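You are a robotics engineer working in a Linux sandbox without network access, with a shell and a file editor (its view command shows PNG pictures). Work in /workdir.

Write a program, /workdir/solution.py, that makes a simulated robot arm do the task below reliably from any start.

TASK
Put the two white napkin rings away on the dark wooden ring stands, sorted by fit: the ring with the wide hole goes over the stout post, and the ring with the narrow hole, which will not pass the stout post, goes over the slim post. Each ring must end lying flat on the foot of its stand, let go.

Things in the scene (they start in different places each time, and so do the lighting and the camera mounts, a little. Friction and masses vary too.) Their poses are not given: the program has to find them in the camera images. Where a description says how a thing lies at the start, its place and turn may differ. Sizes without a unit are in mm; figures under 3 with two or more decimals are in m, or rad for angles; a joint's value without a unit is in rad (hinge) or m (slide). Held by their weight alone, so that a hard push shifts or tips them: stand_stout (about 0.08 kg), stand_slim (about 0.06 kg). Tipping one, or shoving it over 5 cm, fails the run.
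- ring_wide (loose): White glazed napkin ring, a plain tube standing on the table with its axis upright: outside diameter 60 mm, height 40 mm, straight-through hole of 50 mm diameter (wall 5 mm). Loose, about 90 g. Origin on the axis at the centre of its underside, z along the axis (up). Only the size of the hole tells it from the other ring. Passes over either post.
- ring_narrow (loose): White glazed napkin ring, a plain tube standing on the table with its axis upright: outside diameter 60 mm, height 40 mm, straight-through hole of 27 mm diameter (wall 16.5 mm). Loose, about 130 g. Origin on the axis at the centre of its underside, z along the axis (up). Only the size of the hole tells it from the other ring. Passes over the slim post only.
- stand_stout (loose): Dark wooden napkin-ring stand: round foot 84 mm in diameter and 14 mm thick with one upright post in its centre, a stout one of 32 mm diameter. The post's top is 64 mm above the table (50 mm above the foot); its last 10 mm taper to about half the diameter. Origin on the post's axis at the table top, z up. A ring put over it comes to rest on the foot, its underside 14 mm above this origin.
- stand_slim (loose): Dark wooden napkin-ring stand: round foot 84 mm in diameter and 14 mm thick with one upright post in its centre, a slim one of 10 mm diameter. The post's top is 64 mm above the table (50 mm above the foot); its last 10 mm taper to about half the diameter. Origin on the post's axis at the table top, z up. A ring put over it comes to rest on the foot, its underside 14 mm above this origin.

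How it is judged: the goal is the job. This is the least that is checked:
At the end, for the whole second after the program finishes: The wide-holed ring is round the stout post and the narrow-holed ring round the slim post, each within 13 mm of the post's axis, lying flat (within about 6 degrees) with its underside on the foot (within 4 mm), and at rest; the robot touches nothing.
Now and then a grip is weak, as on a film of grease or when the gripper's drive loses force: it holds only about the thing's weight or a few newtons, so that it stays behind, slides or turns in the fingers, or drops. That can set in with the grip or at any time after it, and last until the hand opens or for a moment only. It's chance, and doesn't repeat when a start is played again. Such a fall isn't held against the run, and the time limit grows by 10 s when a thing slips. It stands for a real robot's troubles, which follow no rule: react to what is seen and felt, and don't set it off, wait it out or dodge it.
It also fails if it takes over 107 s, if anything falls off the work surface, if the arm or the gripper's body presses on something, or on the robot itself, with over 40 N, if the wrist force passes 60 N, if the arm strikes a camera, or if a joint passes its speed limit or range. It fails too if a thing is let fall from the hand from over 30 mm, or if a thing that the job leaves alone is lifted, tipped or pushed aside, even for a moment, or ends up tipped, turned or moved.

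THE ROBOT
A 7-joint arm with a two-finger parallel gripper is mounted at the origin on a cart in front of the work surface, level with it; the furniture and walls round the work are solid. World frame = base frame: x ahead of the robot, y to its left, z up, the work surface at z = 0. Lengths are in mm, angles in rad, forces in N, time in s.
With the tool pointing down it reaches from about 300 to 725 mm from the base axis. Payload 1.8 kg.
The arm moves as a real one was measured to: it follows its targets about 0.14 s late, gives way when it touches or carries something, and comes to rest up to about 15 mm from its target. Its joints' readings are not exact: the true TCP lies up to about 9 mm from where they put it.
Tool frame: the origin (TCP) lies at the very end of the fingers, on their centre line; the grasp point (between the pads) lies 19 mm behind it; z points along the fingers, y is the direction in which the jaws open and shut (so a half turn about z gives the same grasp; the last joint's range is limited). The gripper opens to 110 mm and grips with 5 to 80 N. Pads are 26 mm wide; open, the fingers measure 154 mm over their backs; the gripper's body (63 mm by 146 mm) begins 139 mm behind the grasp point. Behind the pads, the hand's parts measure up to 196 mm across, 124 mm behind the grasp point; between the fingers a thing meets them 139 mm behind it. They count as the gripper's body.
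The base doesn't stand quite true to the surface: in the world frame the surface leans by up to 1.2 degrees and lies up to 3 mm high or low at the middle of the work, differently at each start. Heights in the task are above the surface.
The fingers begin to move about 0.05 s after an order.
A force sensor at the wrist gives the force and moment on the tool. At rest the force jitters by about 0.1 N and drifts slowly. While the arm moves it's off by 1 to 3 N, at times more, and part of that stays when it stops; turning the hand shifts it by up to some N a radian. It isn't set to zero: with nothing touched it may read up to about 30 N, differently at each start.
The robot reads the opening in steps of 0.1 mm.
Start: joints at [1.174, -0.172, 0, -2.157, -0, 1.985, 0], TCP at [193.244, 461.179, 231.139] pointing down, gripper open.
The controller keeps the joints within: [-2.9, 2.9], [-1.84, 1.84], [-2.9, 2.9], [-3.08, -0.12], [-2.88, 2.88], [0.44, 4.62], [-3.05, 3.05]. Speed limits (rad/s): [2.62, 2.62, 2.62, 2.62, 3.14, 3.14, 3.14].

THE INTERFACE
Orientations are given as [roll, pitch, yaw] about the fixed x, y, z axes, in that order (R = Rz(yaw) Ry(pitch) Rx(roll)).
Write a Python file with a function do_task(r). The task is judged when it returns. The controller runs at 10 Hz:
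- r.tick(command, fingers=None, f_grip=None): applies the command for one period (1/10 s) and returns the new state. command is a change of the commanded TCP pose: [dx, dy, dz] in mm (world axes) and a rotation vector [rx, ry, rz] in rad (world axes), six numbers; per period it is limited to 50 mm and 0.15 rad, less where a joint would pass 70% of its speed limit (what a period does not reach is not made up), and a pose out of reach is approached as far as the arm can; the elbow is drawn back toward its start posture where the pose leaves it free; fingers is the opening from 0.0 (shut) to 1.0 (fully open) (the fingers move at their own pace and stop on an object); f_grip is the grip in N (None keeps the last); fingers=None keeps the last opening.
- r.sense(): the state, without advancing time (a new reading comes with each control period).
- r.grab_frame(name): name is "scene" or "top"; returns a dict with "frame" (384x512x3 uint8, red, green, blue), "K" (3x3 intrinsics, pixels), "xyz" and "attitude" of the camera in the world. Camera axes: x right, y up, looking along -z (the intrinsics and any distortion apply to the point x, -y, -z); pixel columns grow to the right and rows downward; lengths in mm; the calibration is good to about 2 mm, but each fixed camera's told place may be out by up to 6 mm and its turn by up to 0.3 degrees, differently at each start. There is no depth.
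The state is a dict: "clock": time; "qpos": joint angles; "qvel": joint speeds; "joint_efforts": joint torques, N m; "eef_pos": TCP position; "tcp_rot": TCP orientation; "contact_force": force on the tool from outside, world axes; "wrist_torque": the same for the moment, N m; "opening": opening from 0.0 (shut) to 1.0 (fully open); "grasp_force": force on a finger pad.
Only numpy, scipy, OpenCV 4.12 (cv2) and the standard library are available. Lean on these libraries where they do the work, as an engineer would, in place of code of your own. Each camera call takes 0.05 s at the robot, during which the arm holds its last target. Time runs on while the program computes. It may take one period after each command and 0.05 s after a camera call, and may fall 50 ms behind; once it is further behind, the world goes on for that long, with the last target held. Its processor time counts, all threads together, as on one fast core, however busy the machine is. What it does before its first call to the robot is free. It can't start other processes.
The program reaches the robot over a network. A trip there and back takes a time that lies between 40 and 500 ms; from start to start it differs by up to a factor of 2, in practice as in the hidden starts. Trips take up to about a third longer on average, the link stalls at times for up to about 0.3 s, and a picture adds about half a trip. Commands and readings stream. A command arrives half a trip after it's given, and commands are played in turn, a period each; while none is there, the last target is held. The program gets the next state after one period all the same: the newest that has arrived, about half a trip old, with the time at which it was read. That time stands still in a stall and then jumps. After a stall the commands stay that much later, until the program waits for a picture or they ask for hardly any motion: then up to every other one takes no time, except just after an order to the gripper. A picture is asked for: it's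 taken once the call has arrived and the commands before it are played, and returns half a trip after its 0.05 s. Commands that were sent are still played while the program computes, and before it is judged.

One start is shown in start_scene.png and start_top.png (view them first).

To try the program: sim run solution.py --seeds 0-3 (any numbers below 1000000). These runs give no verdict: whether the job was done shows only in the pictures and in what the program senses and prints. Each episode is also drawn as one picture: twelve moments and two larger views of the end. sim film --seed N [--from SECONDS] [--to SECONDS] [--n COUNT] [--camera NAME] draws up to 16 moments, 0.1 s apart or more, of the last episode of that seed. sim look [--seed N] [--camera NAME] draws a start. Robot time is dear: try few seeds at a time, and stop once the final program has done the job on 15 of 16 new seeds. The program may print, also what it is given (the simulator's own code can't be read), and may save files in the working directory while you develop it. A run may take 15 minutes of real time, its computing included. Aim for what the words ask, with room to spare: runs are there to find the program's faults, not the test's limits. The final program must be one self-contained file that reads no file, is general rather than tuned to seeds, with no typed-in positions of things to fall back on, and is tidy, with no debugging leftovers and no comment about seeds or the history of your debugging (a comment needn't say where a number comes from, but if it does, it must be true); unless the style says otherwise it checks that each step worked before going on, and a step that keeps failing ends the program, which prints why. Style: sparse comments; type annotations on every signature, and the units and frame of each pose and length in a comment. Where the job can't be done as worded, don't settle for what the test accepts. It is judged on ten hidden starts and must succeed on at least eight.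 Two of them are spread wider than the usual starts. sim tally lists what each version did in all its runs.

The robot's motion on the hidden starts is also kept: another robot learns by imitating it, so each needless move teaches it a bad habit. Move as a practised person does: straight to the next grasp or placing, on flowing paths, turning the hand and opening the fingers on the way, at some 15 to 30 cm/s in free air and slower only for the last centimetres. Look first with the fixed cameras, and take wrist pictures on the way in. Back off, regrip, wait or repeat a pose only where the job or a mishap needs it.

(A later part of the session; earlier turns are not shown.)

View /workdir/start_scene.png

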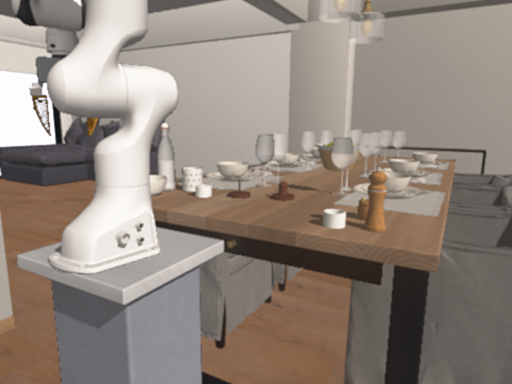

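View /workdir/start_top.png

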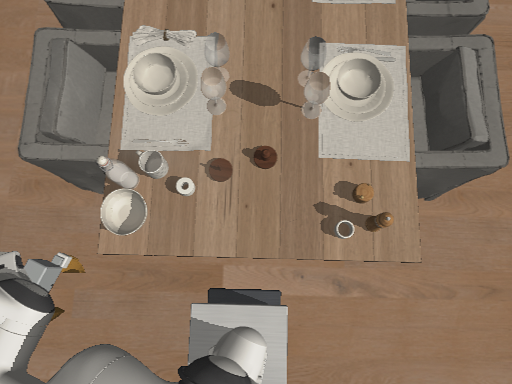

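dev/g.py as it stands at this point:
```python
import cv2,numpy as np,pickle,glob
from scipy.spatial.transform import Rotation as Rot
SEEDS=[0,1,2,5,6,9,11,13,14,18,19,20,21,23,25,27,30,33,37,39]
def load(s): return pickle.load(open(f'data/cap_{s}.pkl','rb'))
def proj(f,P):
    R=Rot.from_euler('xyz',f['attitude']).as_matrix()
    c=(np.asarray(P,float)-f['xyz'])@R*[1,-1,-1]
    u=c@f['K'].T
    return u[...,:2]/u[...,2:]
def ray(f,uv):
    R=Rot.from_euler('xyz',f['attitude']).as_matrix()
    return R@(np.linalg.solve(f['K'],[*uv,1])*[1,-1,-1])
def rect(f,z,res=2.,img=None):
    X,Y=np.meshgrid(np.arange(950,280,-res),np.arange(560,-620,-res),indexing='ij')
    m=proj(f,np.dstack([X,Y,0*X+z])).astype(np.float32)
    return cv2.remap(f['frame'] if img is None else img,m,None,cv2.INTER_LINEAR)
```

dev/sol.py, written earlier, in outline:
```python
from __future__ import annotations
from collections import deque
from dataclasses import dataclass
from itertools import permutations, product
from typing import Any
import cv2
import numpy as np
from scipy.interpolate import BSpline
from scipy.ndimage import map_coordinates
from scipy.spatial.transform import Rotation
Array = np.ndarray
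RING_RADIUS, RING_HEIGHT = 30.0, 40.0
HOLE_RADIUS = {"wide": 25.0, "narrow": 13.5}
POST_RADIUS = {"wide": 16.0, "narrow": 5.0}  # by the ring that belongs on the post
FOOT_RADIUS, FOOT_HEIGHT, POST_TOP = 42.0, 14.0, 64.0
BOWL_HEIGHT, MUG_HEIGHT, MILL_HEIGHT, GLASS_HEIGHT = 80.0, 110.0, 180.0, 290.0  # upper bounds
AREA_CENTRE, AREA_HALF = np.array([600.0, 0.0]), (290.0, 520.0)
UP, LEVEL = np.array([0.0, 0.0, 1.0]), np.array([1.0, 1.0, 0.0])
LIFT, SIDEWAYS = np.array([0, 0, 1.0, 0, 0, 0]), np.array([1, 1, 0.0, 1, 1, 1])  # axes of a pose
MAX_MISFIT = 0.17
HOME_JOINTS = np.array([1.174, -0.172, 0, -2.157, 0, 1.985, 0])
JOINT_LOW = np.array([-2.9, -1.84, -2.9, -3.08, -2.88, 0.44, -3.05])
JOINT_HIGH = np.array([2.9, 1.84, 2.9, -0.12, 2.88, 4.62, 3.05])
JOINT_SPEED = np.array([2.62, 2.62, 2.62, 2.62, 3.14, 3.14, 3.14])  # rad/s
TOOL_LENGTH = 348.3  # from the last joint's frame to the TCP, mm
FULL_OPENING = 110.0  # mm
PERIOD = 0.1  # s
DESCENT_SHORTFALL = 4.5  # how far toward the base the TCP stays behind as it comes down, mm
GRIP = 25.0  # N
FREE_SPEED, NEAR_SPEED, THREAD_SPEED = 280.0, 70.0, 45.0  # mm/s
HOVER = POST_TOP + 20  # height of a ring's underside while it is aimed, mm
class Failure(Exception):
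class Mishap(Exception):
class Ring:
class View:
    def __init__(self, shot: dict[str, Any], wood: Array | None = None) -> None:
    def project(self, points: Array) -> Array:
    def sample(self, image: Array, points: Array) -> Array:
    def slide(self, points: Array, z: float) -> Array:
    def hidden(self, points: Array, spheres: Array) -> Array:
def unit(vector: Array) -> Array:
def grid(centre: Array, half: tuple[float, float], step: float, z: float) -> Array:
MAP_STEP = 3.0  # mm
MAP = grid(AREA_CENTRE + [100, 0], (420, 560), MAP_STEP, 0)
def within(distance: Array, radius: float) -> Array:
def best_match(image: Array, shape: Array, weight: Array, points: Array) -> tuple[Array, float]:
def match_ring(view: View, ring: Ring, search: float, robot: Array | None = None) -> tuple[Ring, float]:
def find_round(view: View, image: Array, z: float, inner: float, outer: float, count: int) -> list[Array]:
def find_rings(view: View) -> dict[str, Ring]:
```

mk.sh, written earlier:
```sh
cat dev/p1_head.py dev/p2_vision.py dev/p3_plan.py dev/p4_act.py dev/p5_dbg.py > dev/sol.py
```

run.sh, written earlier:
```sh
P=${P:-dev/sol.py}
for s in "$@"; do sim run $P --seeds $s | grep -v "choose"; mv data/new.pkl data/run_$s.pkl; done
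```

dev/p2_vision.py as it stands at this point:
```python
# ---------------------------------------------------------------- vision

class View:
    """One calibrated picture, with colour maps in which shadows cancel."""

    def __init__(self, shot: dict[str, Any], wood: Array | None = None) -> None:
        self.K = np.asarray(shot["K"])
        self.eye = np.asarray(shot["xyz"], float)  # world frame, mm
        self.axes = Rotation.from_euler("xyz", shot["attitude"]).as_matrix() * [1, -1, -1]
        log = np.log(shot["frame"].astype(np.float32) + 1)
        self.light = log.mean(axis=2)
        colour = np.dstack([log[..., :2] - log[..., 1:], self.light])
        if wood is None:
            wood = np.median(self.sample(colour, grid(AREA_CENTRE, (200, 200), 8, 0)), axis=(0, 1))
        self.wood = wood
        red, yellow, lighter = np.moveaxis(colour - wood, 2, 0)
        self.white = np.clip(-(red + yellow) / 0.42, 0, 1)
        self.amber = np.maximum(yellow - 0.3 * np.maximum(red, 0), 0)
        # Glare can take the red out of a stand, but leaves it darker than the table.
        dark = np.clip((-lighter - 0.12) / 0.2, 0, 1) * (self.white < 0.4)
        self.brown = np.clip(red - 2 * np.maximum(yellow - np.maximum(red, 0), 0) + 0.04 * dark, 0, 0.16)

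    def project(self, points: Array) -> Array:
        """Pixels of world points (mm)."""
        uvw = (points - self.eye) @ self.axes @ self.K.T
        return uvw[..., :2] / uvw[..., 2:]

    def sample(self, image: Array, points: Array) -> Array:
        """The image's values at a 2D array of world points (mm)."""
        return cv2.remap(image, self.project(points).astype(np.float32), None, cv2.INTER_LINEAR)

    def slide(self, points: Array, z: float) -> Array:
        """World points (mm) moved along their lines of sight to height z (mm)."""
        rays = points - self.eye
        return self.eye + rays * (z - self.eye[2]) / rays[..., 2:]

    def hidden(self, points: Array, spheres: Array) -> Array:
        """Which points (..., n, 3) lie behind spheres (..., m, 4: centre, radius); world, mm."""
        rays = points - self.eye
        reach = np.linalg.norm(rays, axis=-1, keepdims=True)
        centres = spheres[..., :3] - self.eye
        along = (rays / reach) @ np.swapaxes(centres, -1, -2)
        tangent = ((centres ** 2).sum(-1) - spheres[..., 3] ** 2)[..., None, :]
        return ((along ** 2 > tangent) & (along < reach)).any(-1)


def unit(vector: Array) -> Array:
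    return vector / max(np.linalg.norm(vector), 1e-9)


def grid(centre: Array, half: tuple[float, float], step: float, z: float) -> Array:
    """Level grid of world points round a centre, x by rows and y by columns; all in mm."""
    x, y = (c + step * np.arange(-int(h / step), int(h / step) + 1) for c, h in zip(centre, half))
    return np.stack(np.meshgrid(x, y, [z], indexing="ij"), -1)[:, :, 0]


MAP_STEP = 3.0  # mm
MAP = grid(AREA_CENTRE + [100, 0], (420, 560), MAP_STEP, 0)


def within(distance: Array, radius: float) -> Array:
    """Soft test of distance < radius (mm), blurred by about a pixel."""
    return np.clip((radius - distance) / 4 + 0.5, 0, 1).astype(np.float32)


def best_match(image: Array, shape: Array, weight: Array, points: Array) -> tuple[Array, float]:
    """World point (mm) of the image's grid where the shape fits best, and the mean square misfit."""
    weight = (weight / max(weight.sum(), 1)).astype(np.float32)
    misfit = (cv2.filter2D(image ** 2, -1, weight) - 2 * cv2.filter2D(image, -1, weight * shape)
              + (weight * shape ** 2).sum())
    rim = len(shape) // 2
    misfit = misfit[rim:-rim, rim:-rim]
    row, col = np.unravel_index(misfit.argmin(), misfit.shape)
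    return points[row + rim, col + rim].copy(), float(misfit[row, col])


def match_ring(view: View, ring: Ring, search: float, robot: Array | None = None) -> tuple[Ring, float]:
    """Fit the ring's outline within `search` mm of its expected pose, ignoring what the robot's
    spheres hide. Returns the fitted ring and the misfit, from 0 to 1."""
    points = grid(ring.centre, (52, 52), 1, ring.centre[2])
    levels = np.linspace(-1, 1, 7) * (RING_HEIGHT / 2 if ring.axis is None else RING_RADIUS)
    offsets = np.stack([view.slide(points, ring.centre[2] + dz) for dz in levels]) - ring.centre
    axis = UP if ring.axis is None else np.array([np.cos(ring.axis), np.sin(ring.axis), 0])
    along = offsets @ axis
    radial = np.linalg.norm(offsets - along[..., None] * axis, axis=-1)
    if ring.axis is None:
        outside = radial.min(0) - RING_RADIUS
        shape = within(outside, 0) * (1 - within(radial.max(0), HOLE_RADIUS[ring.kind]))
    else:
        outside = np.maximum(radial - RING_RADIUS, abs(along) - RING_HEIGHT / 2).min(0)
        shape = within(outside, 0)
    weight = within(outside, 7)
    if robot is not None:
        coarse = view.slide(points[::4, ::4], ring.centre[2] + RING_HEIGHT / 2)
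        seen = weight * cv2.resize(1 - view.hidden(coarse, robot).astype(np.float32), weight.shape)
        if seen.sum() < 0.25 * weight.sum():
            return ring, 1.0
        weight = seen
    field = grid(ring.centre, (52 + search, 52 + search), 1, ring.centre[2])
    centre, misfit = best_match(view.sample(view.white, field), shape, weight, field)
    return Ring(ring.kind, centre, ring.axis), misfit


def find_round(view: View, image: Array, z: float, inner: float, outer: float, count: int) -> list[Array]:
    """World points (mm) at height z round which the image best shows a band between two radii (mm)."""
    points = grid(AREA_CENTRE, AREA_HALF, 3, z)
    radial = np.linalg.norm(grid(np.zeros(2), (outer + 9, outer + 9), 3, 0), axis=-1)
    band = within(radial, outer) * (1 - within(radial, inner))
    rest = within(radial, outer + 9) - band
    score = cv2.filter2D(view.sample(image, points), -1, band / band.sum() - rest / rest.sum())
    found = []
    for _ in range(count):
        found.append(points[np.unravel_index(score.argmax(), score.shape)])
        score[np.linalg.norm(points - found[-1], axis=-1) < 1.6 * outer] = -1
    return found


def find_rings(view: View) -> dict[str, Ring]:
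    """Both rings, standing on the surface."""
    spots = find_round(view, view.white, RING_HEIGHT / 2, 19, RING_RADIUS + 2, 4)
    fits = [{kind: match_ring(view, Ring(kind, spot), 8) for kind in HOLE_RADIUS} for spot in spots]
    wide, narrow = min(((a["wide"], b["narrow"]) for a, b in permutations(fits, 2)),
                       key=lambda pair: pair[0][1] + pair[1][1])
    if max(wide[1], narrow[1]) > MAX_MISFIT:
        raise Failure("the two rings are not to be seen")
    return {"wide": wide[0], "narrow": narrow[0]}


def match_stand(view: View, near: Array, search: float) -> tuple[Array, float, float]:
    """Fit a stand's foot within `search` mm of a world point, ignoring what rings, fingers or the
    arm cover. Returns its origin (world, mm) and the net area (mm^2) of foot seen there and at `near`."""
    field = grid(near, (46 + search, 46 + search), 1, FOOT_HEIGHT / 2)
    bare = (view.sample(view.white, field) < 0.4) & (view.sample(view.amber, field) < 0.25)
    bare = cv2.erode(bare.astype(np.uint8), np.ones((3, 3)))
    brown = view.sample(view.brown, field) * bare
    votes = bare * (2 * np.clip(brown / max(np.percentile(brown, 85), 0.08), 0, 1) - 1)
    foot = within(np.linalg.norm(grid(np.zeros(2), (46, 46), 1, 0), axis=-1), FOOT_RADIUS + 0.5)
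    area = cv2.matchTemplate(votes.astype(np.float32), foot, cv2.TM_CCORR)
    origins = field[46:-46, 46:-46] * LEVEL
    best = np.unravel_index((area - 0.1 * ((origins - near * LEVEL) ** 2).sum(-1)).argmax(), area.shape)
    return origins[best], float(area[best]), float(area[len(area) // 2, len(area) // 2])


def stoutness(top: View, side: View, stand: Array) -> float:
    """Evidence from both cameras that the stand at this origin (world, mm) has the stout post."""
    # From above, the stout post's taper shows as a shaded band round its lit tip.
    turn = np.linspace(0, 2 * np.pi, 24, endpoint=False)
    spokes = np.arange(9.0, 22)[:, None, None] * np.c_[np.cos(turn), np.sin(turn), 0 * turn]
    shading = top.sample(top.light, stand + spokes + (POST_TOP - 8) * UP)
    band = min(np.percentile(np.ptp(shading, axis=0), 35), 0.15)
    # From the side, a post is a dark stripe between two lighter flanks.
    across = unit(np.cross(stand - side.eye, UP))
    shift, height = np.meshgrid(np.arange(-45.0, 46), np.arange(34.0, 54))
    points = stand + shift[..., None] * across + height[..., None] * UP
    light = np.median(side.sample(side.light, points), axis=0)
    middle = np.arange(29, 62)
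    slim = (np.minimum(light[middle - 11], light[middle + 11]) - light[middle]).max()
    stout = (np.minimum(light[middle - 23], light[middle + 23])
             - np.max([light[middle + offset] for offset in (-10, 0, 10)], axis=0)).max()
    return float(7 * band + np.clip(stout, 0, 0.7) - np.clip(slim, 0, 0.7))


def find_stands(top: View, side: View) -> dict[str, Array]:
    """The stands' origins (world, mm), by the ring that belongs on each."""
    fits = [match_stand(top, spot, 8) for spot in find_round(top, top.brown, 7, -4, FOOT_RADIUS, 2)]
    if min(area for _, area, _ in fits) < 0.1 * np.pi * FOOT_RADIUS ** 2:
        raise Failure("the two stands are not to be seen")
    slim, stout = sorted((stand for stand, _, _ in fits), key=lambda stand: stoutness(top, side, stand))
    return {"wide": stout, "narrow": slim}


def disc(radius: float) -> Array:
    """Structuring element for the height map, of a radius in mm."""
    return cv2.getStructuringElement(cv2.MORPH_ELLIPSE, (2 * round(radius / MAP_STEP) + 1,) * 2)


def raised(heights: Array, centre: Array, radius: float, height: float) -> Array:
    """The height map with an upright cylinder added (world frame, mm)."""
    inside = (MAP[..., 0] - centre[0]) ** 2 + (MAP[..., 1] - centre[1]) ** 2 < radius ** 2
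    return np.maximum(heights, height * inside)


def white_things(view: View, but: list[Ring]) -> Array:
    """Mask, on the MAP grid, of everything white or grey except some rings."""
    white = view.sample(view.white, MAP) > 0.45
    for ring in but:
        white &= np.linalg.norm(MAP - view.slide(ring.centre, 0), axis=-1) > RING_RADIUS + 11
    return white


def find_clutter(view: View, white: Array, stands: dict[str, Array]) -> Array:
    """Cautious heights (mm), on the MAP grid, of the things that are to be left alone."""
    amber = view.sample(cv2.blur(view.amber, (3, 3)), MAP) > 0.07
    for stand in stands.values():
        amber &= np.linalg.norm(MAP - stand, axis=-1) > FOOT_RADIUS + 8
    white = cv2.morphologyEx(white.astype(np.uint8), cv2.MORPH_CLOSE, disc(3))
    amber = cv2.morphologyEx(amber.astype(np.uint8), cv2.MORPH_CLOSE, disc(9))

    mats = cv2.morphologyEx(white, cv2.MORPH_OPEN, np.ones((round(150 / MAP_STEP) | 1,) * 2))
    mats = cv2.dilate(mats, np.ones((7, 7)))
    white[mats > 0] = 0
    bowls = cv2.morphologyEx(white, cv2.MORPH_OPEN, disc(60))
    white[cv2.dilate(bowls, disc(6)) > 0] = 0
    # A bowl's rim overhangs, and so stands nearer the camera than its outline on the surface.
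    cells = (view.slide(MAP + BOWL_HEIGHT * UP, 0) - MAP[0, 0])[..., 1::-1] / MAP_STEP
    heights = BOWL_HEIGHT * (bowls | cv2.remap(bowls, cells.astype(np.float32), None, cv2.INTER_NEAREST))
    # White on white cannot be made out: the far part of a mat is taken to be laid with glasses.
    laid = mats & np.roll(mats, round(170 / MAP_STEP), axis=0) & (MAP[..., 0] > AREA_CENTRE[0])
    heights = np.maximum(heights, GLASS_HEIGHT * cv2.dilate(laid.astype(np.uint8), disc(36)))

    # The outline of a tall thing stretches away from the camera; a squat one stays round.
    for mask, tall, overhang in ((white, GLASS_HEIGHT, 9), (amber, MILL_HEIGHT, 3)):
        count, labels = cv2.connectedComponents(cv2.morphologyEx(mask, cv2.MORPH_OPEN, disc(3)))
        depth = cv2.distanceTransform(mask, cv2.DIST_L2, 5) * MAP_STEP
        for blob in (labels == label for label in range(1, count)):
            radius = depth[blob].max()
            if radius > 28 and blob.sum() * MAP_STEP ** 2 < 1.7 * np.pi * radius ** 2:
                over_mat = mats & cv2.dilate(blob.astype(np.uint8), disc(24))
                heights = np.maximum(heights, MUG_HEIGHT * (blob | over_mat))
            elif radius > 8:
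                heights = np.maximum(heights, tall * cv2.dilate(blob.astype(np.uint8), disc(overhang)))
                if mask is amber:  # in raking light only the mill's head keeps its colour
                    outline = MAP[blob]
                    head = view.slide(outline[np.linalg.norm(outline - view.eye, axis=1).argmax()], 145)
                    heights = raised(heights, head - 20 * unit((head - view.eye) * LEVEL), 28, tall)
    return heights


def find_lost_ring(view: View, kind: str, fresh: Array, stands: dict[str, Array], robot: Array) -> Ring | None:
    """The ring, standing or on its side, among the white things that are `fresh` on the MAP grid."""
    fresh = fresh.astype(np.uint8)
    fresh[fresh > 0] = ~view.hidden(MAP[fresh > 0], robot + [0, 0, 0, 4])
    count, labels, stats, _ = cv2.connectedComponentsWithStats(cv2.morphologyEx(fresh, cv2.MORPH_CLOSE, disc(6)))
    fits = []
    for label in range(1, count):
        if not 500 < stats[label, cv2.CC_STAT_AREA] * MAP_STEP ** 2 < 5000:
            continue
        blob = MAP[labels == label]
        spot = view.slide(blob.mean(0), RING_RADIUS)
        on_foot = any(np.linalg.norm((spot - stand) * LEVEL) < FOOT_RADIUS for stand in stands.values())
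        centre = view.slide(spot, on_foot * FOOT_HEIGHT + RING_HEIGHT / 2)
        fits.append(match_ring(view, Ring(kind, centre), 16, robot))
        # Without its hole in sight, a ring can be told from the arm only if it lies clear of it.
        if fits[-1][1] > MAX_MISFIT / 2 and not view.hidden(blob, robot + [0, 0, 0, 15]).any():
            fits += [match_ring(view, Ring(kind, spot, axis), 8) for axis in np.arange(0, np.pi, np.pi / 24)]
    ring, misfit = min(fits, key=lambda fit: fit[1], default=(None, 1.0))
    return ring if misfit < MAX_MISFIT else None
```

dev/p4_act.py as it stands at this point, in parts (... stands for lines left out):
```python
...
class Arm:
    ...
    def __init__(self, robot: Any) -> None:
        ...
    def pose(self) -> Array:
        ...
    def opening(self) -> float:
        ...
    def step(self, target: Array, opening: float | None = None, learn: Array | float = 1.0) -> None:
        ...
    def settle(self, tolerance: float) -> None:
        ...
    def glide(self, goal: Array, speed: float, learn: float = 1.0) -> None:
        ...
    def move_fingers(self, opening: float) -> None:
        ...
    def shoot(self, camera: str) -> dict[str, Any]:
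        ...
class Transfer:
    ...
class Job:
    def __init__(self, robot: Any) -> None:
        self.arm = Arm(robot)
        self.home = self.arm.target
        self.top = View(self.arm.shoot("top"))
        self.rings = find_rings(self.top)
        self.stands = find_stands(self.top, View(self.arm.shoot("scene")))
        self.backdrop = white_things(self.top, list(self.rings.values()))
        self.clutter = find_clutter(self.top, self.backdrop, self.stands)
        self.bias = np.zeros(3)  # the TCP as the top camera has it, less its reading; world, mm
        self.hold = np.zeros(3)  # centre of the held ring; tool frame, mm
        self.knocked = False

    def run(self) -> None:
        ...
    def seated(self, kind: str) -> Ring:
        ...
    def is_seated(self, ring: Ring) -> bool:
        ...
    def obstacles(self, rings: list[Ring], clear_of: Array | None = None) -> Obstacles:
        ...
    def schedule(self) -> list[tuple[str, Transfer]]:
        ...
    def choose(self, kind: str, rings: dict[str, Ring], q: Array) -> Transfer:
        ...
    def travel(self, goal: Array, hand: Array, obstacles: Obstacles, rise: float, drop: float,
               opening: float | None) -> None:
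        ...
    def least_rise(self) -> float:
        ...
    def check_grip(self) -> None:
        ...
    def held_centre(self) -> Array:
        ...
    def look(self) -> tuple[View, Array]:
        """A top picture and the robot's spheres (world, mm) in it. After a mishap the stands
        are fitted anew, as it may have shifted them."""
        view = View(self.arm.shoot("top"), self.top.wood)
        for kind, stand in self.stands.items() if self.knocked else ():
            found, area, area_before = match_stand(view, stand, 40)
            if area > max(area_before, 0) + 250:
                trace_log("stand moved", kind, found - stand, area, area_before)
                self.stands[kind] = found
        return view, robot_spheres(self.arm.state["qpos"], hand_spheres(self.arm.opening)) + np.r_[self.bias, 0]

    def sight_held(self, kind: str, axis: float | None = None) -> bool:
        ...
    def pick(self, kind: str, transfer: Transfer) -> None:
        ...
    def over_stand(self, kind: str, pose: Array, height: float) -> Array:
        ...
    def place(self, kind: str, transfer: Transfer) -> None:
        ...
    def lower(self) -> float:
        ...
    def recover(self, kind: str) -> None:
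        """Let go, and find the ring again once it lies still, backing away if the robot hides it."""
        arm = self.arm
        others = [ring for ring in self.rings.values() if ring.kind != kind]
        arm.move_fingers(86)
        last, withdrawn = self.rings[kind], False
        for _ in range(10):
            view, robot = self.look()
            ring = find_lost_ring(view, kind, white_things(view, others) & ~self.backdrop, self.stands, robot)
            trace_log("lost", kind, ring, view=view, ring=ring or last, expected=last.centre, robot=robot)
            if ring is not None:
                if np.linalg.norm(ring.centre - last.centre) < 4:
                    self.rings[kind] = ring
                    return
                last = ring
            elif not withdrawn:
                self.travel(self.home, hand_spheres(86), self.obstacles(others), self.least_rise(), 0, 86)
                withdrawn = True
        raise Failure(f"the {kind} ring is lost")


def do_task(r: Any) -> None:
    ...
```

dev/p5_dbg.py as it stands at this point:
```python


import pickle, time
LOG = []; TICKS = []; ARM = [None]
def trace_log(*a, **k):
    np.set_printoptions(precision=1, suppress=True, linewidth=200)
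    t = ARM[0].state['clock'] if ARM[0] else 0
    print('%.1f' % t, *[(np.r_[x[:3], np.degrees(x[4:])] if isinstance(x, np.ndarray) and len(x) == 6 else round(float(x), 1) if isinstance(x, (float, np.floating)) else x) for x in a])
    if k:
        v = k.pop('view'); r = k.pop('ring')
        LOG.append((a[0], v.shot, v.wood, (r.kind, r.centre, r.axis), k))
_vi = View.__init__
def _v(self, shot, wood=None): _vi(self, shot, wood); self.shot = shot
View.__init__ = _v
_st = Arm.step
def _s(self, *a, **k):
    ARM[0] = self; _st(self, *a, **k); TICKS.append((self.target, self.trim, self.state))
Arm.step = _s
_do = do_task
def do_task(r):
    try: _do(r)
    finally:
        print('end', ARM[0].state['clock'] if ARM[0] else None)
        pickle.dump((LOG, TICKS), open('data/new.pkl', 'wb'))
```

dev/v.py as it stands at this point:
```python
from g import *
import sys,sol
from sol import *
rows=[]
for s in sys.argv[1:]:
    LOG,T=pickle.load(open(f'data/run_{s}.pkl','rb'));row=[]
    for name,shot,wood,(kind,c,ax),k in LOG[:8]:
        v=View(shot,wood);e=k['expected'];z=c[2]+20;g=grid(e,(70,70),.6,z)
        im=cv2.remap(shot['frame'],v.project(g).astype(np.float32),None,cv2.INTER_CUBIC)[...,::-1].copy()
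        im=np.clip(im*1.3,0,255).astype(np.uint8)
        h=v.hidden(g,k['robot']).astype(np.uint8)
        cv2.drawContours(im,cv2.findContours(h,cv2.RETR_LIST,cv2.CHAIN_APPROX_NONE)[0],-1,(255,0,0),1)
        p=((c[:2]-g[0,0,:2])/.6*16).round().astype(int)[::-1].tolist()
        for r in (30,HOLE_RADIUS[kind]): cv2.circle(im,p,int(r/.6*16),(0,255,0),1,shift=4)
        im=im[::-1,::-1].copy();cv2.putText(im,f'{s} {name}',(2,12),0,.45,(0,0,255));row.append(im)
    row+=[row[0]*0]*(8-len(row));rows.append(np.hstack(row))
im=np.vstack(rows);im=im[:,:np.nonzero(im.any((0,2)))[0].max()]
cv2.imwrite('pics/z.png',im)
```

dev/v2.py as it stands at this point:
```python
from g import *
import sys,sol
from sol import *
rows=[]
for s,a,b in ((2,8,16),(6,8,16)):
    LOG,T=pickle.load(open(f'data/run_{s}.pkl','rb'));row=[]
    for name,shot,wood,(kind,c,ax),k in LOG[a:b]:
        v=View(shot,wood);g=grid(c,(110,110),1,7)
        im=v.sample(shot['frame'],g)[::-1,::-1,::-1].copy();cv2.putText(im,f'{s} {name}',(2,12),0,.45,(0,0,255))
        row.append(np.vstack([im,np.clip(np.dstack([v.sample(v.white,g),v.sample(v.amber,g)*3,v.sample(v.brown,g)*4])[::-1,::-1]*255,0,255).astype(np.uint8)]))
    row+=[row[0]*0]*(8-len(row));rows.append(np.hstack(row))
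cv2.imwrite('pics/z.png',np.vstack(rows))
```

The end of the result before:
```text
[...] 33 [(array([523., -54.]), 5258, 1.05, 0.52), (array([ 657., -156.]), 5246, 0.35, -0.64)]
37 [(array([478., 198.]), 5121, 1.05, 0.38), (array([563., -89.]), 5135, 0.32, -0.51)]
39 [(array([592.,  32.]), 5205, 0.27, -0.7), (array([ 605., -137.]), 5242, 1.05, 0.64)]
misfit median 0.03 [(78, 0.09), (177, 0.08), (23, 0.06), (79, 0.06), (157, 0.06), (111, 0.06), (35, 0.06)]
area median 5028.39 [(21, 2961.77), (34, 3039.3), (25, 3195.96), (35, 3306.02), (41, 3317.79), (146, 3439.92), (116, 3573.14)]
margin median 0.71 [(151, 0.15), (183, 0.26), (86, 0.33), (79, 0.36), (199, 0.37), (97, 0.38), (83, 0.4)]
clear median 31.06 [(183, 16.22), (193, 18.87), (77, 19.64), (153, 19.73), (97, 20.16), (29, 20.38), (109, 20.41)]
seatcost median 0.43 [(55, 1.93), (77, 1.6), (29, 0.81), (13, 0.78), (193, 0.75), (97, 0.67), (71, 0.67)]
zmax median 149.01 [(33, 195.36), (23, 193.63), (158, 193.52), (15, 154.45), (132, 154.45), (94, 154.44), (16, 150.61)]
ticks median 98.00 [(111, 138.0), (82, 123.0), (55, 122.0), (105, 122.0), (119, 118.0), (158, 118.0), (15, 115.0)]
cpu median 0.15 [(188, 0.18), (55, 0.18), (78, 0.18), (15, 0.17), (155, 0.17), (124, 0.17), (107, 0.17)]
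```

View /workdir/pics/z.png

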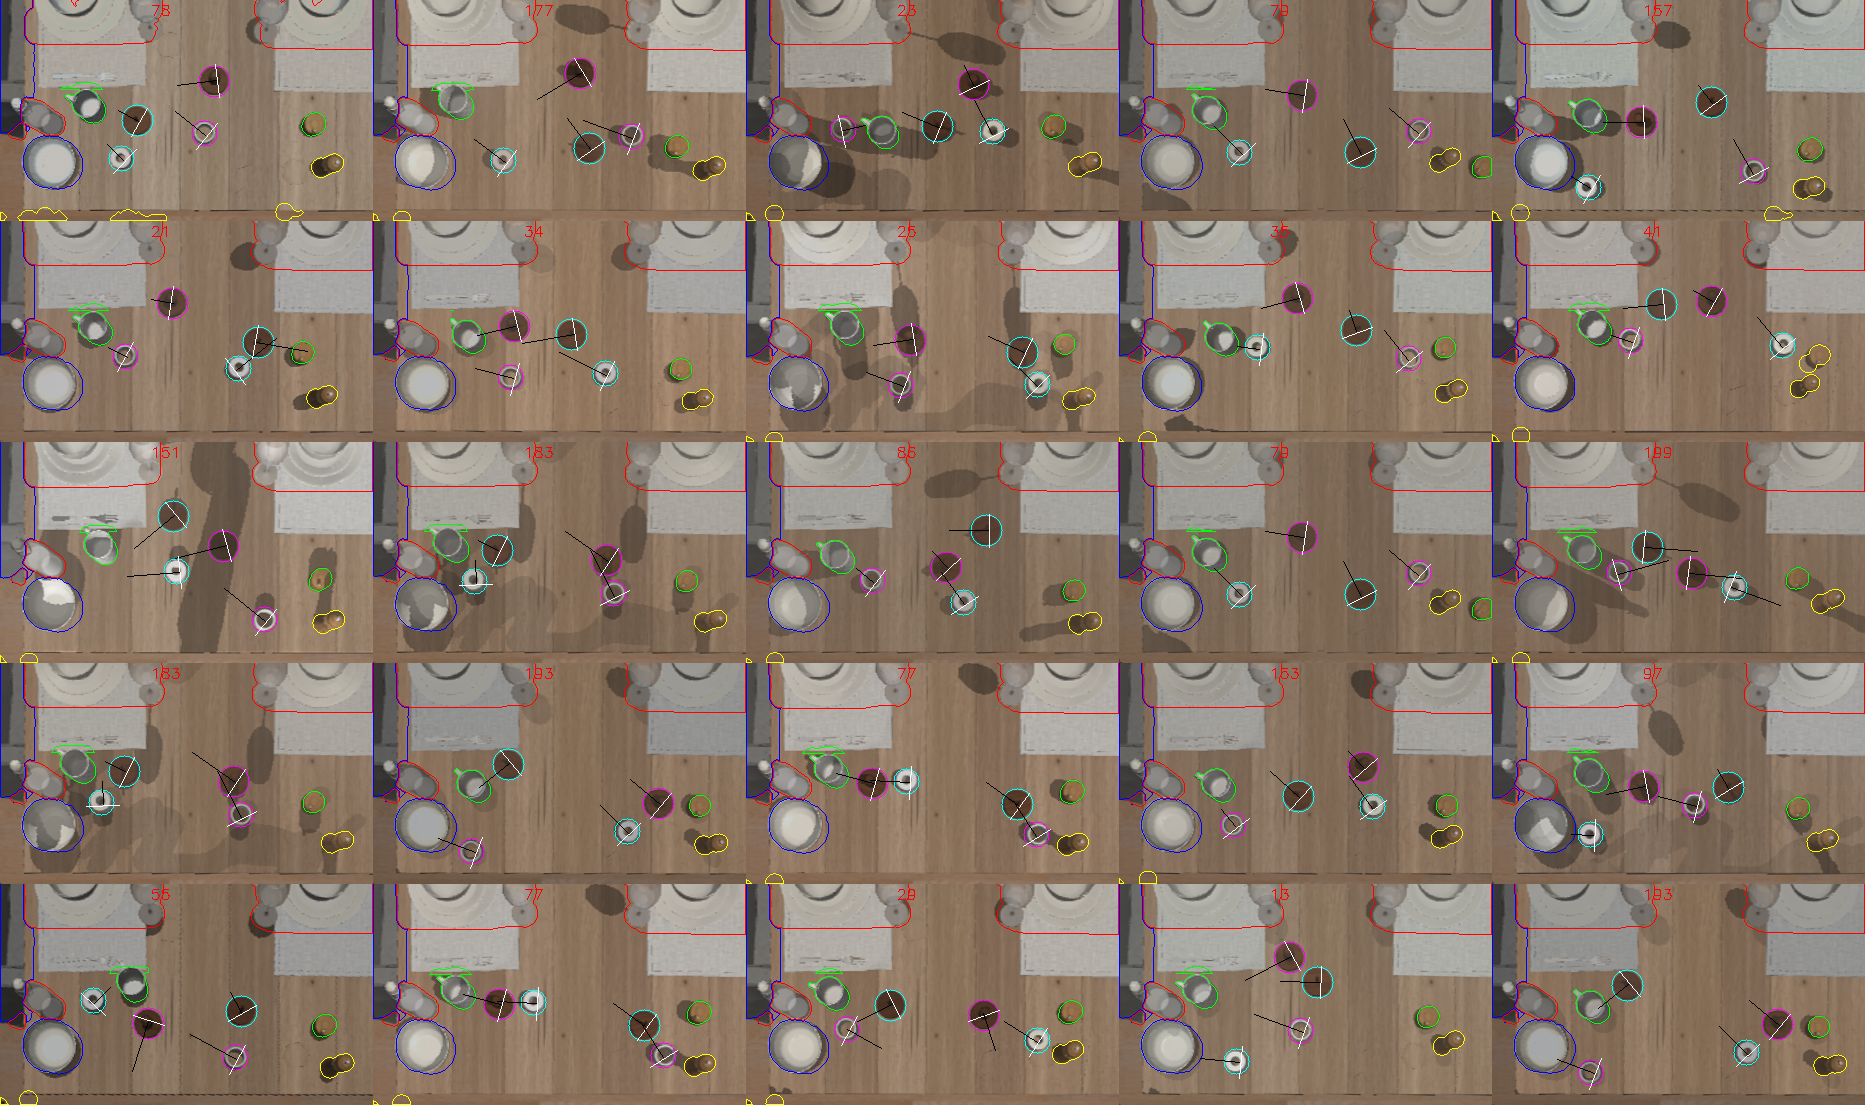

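```bash
cd /workdir; python3 - <<'E'
s=open('dev/p2_vision.py').read()
a=s.index("def best_match");b=s.index("def match_ring")
s=s[:a]+'''def on_map(mask: Array, points: Array) -> Array:
    """A mask on the MAP grid, read at a 2D array of world points (mm)."""
    cells = (points - MAP[0, 0])[..., 1::-1] / MAP_STEP
    return cv2.remap(mask.astype(np.uint8), cells.astype(np.float32), None, cv2.INTER_NEAREST)


'''+s[b:]
s=s.replace('''    centre, misfit = best_match(view.sample(view.white, field), shape, weight, field)
    return Ring(ring.kind, centre, ring.axis), misfit
''','''    white = view.sample(view.white, field)
    telling = 1 - on_map(view.backdrop, view.slide(field, 0)).astype(np.float32)
    terms = ((white ** 2, 1), (white, -2 * shape), (1, shape ** 2), (1, 1))
    *squares, area = (cv2.matchTemplate(telling * a, weight * b, cv2.TM_CCORR) for a, b in terms)
    misfit = (sum(squares) + 20) / (area + 20)
    best = np.unravel_index(misfit.argmin(), misfit.shape)
    return Ring(ring.kind, field[52:-52, 52:-52][best], ring.axis), float(misfit[best])
''')
s=s.replace('''    cells = (view.slide(MAP + BOWL_HEIGHT * UP, 0) - MAP[0, 0])[..., 1::-1] / MAP_STEP
    heights = BOWL_HEIGHT * (bowls | cv2.remap(bowls, cells.astype(np.float32), None, cv2.INTER_NEAREST))
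''','''    heights = BOWL_HEIGHT * (bowls | on_map(bowls, view.slide(MAP + BOWL_HEIGHT * UP, 0)))
''')
s=s.replace('''    """One calibrated picture, with colour maps in which shadows cancel."""

    def __init__(self, shot: dict[str, Any], wood: Array | None = None) -> None:''','''    """One calibrated picture, with colour maps in which shadows cancel. The table's colour and the
    white things on it (`backdrop`, a mask on the MAP grid) are taken from an earlier view if given."""

    def __init__(self, shot: dict[str, Any], earlier: View | None = None) -> None:''')
s=s.replace('''        if wood is None:
            wood = np.median(self.sample(colour, grid(AREA_CENTRE, (200, 200), 8, 0)), axis=(0, 1))
        self.wood = wood
        red, yellow, lighter = np.moveaxis(colour - wood, 2, 0)''','''        if earlier is None:
            self.wood = np.median(self.sample(colour, grid(AREA_CENTRE, (200, 200), 8, 0)), axis=(0, 1))
            self.backdrop = np.zeros(MAP.shape[:2], bool)
        else:
            self.wood, self.backdrop = earlier.wood, earlier.backdrop
        red, yellow, lighter = np.moveaxis(colour - self.wood, 2, 0)''')
s=s.replace("def find_clutter(view: View, white: Array, stands","def find_clutter(view: View, stands").replace("cv2.morphologyEx(white.astype(np.uint8), cv2.MORPH_CLOSE, disc(3))","cv2.morphologyEx(view.backdrop.astype(np.uint8), cv2.MORPH_CLOSE, disc(3))")
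s=s.replace("kind: str, fresh: Array, stands","kind: str, others: list[Ring], stands").replace('''among the white things that are `fresh` on the MAP grid."""
    fresh = fresh.astype(np.uint8)''','''among the white things that were not there before."""
    fresh = (white_things(view, others) & ~view.backdrop).astype(np.uint8)''')
open('dev/p2_vision.py','w').write(s)
s=open('dev/p4_act.py').read()
s=s.replace("self.backdrop = white_things","self.top.backdrop = white_things").replace("find_clutter(self.top, self.backdrop, self.stands)","find_clutter(self.top, self.stands)").replace("self.top.wood)","self.top)").replace("white_things(view, others) & ~self.backdrop","others")
open('dev/p4_act.py','w').write(s)
s=open('dev/p5_dbg.py').read()
s=s.replace("def _v(self, shot, wood=None): _vi(self, shot, wood)","def _v(self, shot, e=None): _vi(self, shot, e)")
open('dev/p5_dbg.py','w').write(s)
E
sed -i 's/View(shot,wood)/View(shot)/' dev/v.py; sh dev/mk.sh; sh dev/run.sh 183 193 55 77; cat dev/sol.py dev/h_drop.py > dev/drop.py; P=dev/drop.py sh dev/run.sh 2 6; python3 dev/v.py 183 193 55 77
```

View /workdir/pics/z.png

```text
seed 183: ran (23.57 s, 0.28 s of it while the program computed)
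  peaks (forces smoothed over 0.04 s; joint_speed as a share of its limit): {'wrist_N': 5.08, 'joint_speed': 0.34}
  printed:
    4.9 sight narrow [-1. -3.  0.] 5.4 [-0.2  3.1 -0.1  0.3  0. ] 58.0
    7.7 sight narrow [ 6. -3.  0.] 5.3 [ 1.9  6.1 -4.7  0.  -1. ] 58.0
    10.7 touch 11.1 4.0 [-3.4 -2.5  7.1  0.1  0.9] 8.5
    11.6 seated narrow [-6. -4.  0.] 6.1 88.0
    15.7 sight wide [-1.  4.  0.] 5.4 [ 3.4  2.1 -0.4  0.3  0.2] 57.7
    18.1 sight wide [1. 0. 0.] 6.2 [ 0.7  3.9 -5.5 -0.6 -0.4] 57.7
    20.3 touch 12.6 4.0 [ 0.2 -1.8  8.6  0.4  0.4] 6.2
    21.2 seated wide [-1. -2.  0.] 3.9 88.0
    end 21.95
seed 183 drawn, picture: /workdir/pics/film_42_183.png
1 run
seed 193: ran (23.92 s, 0.45 s of it while the program computed)
  peaks (forces smoothed over 0.04 s; joint_speed as a share of its limit): {'wrist_N': 9.84, 'joint_speed': 0.21}
  printed:
    4.2 sight wide [1. 0. 0.] 3.0 [-0.3  1.8  0.4 -0.   0.2] 57.7
    8.1 sight wide [-2.  2.  0.] 6.9 [-0.4  0.2  0.7  0.6  1.2] 57.7
    10.2 touch 19.0 5.5 [ 2.1 -0.1 13.5  0.1 -0.2] 5.4
    11.1 seated wide [ 3. -3.  0.] 6.5 88.0
    14.1 sight narrow [ 2. -1.  0.] 6.1 [ 3.  -1.2  0.2  0.2  0.1] 57.5
    17.7 sight narrow [-4. -1.  0.] 8.1 [-2.9  0.4 -4.7 -1.1 -0.4] 57.5
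    20.8 touch 9.4 -5.0 [ 4.3 -0.1 14.4  0.6  0.1] 4.3
    21.6 seated narrow [ 0. -1.  0.] 3.9 88.0
    end 22.35
seed 193 drawn, picture: /workdir/pics/film_43_193.png
1 run
seed 55: ran (28.24 s, 0.47 s of it while the program computed)
  peaks (forces smoothed over 0.04 s; joint_speed as a share of its limit): {'wrist_N': 7.04, 'joint_speed': 0.38}
  printed:
    6.4 sight narrow [0. 0. 0.] 100.0 [ 2.4  3.1 -2.1  0.6 -0.4] 57.9
    10.4 sight narrow [-6.  0.  0.] 5.8 [ 2.5  4.9 -3.8  0.1 -0.6] 57.9
    13.7 touch 10.6 -6.5 [ 0.1 -0.5 17.1  0.   0.6] 4.4
    14.8 seated narrow [0. 1. 0.] 3.8 88.0
    18.1 sight wide [-6.  4.  0.] 4.0 [ 2.5 -1.4  1.1 -0.   0.1] 57.5
    21.6 sight wide [-6. -5.  0.] 5.0 [-5.  -1.5 -3.6 -0.8  0.6] 57.5
    24.8 touch 13.4 1.0 [ 1.9 -1.2 12.4 -0.1 -0.1] 4.1
    26.0 seated wide [ 2. -1.  0.] 2.3 88.0
    end 26.55
seed 55 drawn, picture: /workdir/pics/film_44_55.png
1 run
seed 77: ran (24.86 s, 0.43 s of it while the program computed)
  peaks (forces smoothed over 0.04 s; joint_speed as a share of its limit): {'wrist_N': 6.71, 'joint_speed': 0.23}
  printed:
    5.2 sight narrow [0. 0. 0.] 4.8 [-0.4  1.3 -0.1 -0.2  0.8] 56.2
    8.3 sight narrow [-1.  0.  0.] 4.7 [ 2.1  0.1 -1.6  0.8  1.5] 56.2
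    10.5 touch 15.9 4.0 [ 0.6  2.  11.9 -0.2 -0.2] 4.6
    11.4 seated narrow [0. 4. 0.] 2.4 88.0
    14.3 sight wide [-1.  3.  0.] 4.1 [ 1.3 -2.8  0.5  0.4  0.1] 57.2
    17.9 sight wide [ 3. -2.  0.] 3.6 [ 1.4 -1.  -2.2 -0.  -0.2] 57.2
    21.6 touch 7.8 -8.0 [ 0.2 -0.1 15.8  0.1  0.3] 4.3
    22.6 seated wide [ 0. -1.  0.] 2.1 88.0
    end 23.2583
seed 77 drawn, picture: /workdir/pics/film_45_77.png
1 run
seed 2: ran (43.07 s, 0.99 s of it while the program computed)
  peaks (forces smoothed over 0.04 s; joint_speed as a share of its limit): {'wrist_N': 6.9, 'joint_speed': 0.26}
  printed:
    5.5 sight wide [-1. -3.  0.] 3.5 [ 1.2  1.1  0.2 -0.   0.3] 57.7
    DROP at [546.  -0. 127.]
    wide ring: it slipped from the fingers
    8.1 lost wide None
    12.4 lost wide Ring(kind='wide', centre=array([562.4,  40.5,  20. ]), axis=None)
    13.0 lost wide Ring(kind='wide', centre=array([561.6,  40.2,  20. ]), axis=None)
    17.4 sight wide [-1. -1.  0.] 3.7 [0.9 0.8 0.1 0.1 0.4] 57.6
    20.3 sight wide [ 1. -1.  0.] 4.6 [ 2.   5.2 -4.3 -0.1 -0.3] 57.6
    23.3 touch 9.2 -8.0 [ 0.5 -0.5 17.2  0.1 -0.1] 4.7
    24.4 stand moved narrow [5. 6. 0.] 1613.0 1253.6
    24.4 seated wide [-1.  0.  0.] 4.6 88.0
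    27.8 sight narrow [0. 2. 0.] 4.6 [ 1.1 -0.4 -1.2  0.1  0. ] 57.3
    DROP at [613.  81. 147.]
    narrow ring: it slipped from the fingers
    31.1 stand moved narrow [37. 11.  0.] 4785.0 103.6
    31.1 lost narrow Ring(kind='narrow', centre=array([524.4,  67.4,  20. ]), axis=None)
    31.7 lost narrow Ring(kind='narrow', centre=array([524.4,  67.4,  20. ]), axis=None)
    34.7 sight narrow [ 0. -1.  0.] 5.4 [ 2.4 -1.1 -1.   0.2  0.1] 56.6
    37.5 sight narrow [2. 1. 0.] 9.9 [-0.9  2.  -4.3 -0.8 -0.6] 56.6
    39.7 touch 17.3 4.0 [-0.2 -1.3 13.3  0.2  0.5] 8.5
    40.8 seated narrow [ 1. -2.  0.] 4.4 88.0
    end 41.4167
seed 2 drawn, picture: /workdir/pics/film_46_2.png
1 run
seed 6: ran (49.92 s, 1.41 s of it while the program computed)
  peaks (forces smoothed over 0.04 s; joint_speed as a share of its limit): {'wrist_N': 7.28, 'joint_speed': 0.7}
  printed:
    5.1 sight wide [-1. -1.  0.] 3.3 [ 0.2  3.3  0.6 -0.4  0.6] 57.4
    DROP at [483. -46. 127.]
    wide ring: it slipped from the fingers
    7.4 lost wide None
    11.5 lost wide Ring(kind='wide', centre=array([501.8,  -2.5,  20. ]), axis=None)
    12.0 lost wide Ring(kind='wide', centre=array([501.8,  -2.5,  20. ]), axis=None)
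    16.4 sight wide [ 0. -2.  0.] 3.2 [-0.   3.2  0.3 -0.2  0.5] 57.3
    19.2 sight wide [0. 1. 0.] 5.7 [ 2.6  4.7 -2.7 -0.2  0.1] 57.3
    22.4 touch 5.8 -11.0 [ 0.3 -0.7 16.8  0.1 -0.1] 5.7
    23.4 seated wide [ 0. -1.  0.] 2.9 88.0
    26.5 sight narrow [-1.  1.  0.] 5.6 [0.9 0.1 0.4 0.1 0.2] 56.7
    DROP at [548. -57. 147.]
    narrow ring: it slipped from the fingers
    29.6 stand moved narrow [12. 10.  0.] 4632.1 2873.7
    29.6 lost narrow None
    33.2 lost narrow Ring(kind='narrow', centre=array([522.3,  30. ,  30. ]), axis=np.float64(1.9634954084936205))
    33.9 lost narrow Ring(kind='narrow', centre=array([522.2,  30.1,  30. ]), axis=np.float64(1.9634954084936205))
    38.3 stand moved narrow [-6. -2.  0.] 3942.1 3452.5
    38.3 sight narrow [-2. -1.  0.] 5.5 [ 0.5  0.1  5.4 -0.   0.2] 57.0
    43.3 sight narrow [ -2. -10.   0.] 4.3 [6.6 0.9 9.1 0.8 2.5] 57.0
    46.4 touch 13.5 -0.5 [ 1.   0.3 14.   0.   1. ] 4.3
    47.4 seated narrow [3. 6. 0.] 3.5 88.0
    end 47.9333
seed 6 drawn, picture: /workdir/pics/film_47_6.png
1 run
```

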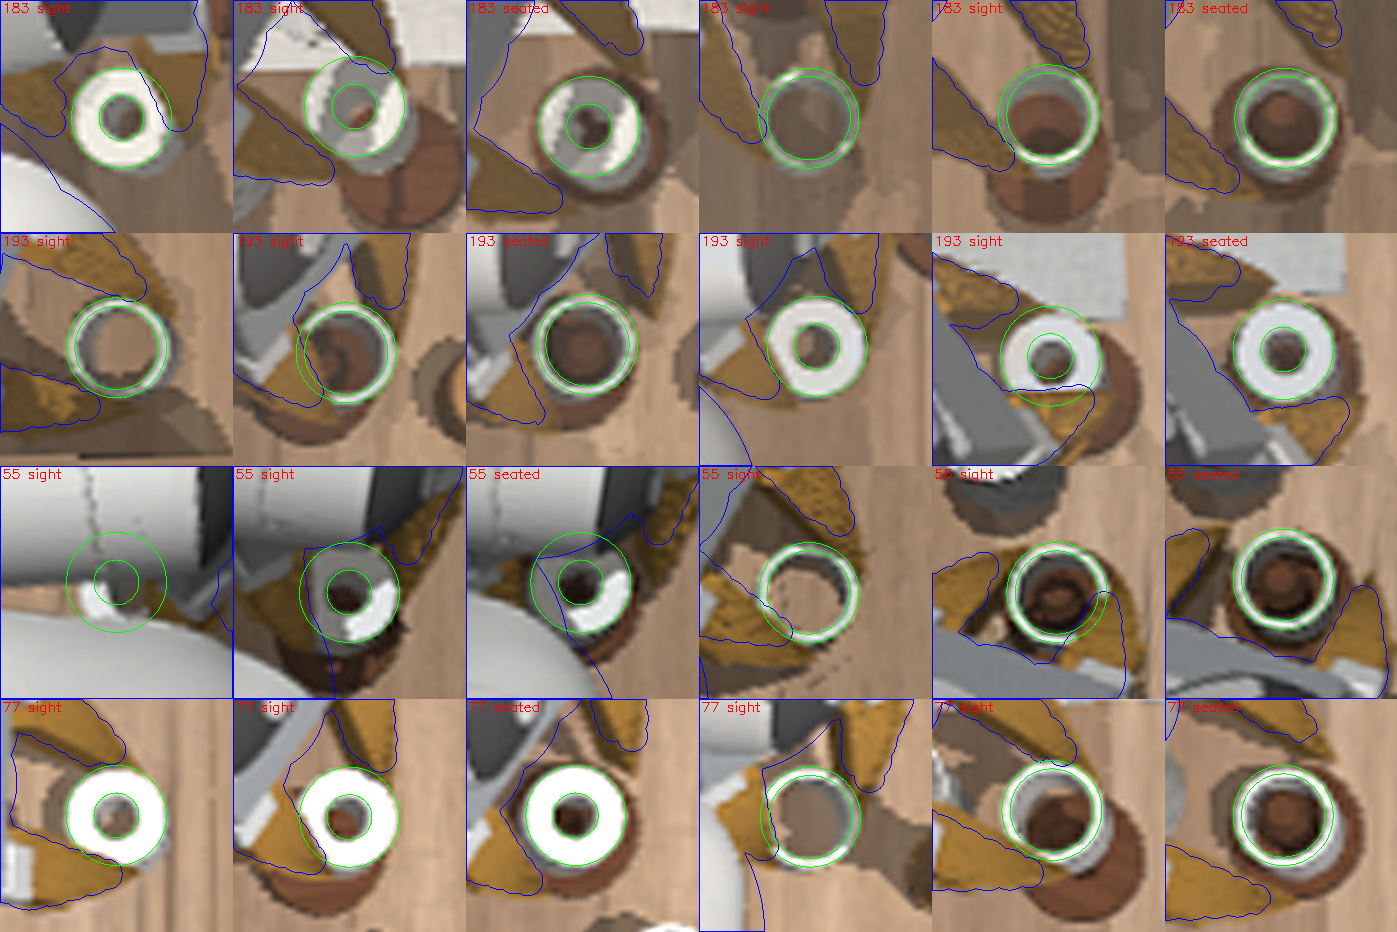

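```bash
cd /workdir; cat > dev/v2.py <<'E'
from g import *
import sys,sol
from sol import *
row=[]
for s,idx,c in ((2,(3,5,6,7),(617,87)),(6,(-6,-5,-4,-3,-2),(593,44))):
    LOG,T=pickle.load(open(f'data/run_{s}.pkl','rb'));v0=View(load(s)['top'])
    for i in idx:
        name,shot,wood,_,k=LOG[i];v=View(shot,v0);g=grid(np.array(c),(100,100),1,7)
        im=v.sample(shot['frame'],g)[::-1,::-1,::-1].copy();cv2.putText(im,f'{s} {name}',(2,12),0,.45,(0,0,255))
        bare=(v.sample(v.white,g)<.4)&(v.sample(v.amber,g)<.25)
        m=np.clip(np.dstack([~bare*.6,v.sample(v.brown,g)*6,v.sample(v.brown,g)*6])[::-1,::-1]*255,0,255).astype(np.uint8).copy()
        cv2.circle(m,(100,100),42,(0,0,255),1);row.append(np.vstack([im,m]));print(s,name,match_stand(v,np.r_[c,0.],40))
cv2.imwrite('pics/z.png',np.hstack(row))
E
python3 dev/v2.py; sim film --seed 6 --from 34 --to 49 --n 12 --camera scene
```

View /workdir/pics/z.png

```text
2 lost (array([617.,  87.,   0.]), 4966.02099609375, 4966.02099609375)
2 sight (array([622.,  92.,   0.]), 154.38983154296875, 39.03083038330078)
2 seated (array([622.,  93.,   0.]), 1613.0401611328125, 1253.6253662109375)
2 sight (array([617.,  87.,   0.]), 1.4670619116773954e-14, 1.4670619116773954e-14)
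6 lost (array([593.,  44.,   0.]), 4632.13134765625, 4632.13134765625)
6 lost (array([593.,  44.,   0.]), 4816.2880859375, 4816.2880859375)
6 lost (array([593.,  44.,   0.]), 4827.62158203125, 4827.62158203125)
6 sight (array([587.,  42.,   0.]), 3942.14501953125, 3452.4873046875)
6 sight (array([586.,  31.,   0.]), 552.3302612304688, 421.0653991699219)
picture: /workdir/pics/part_0_6.png
```

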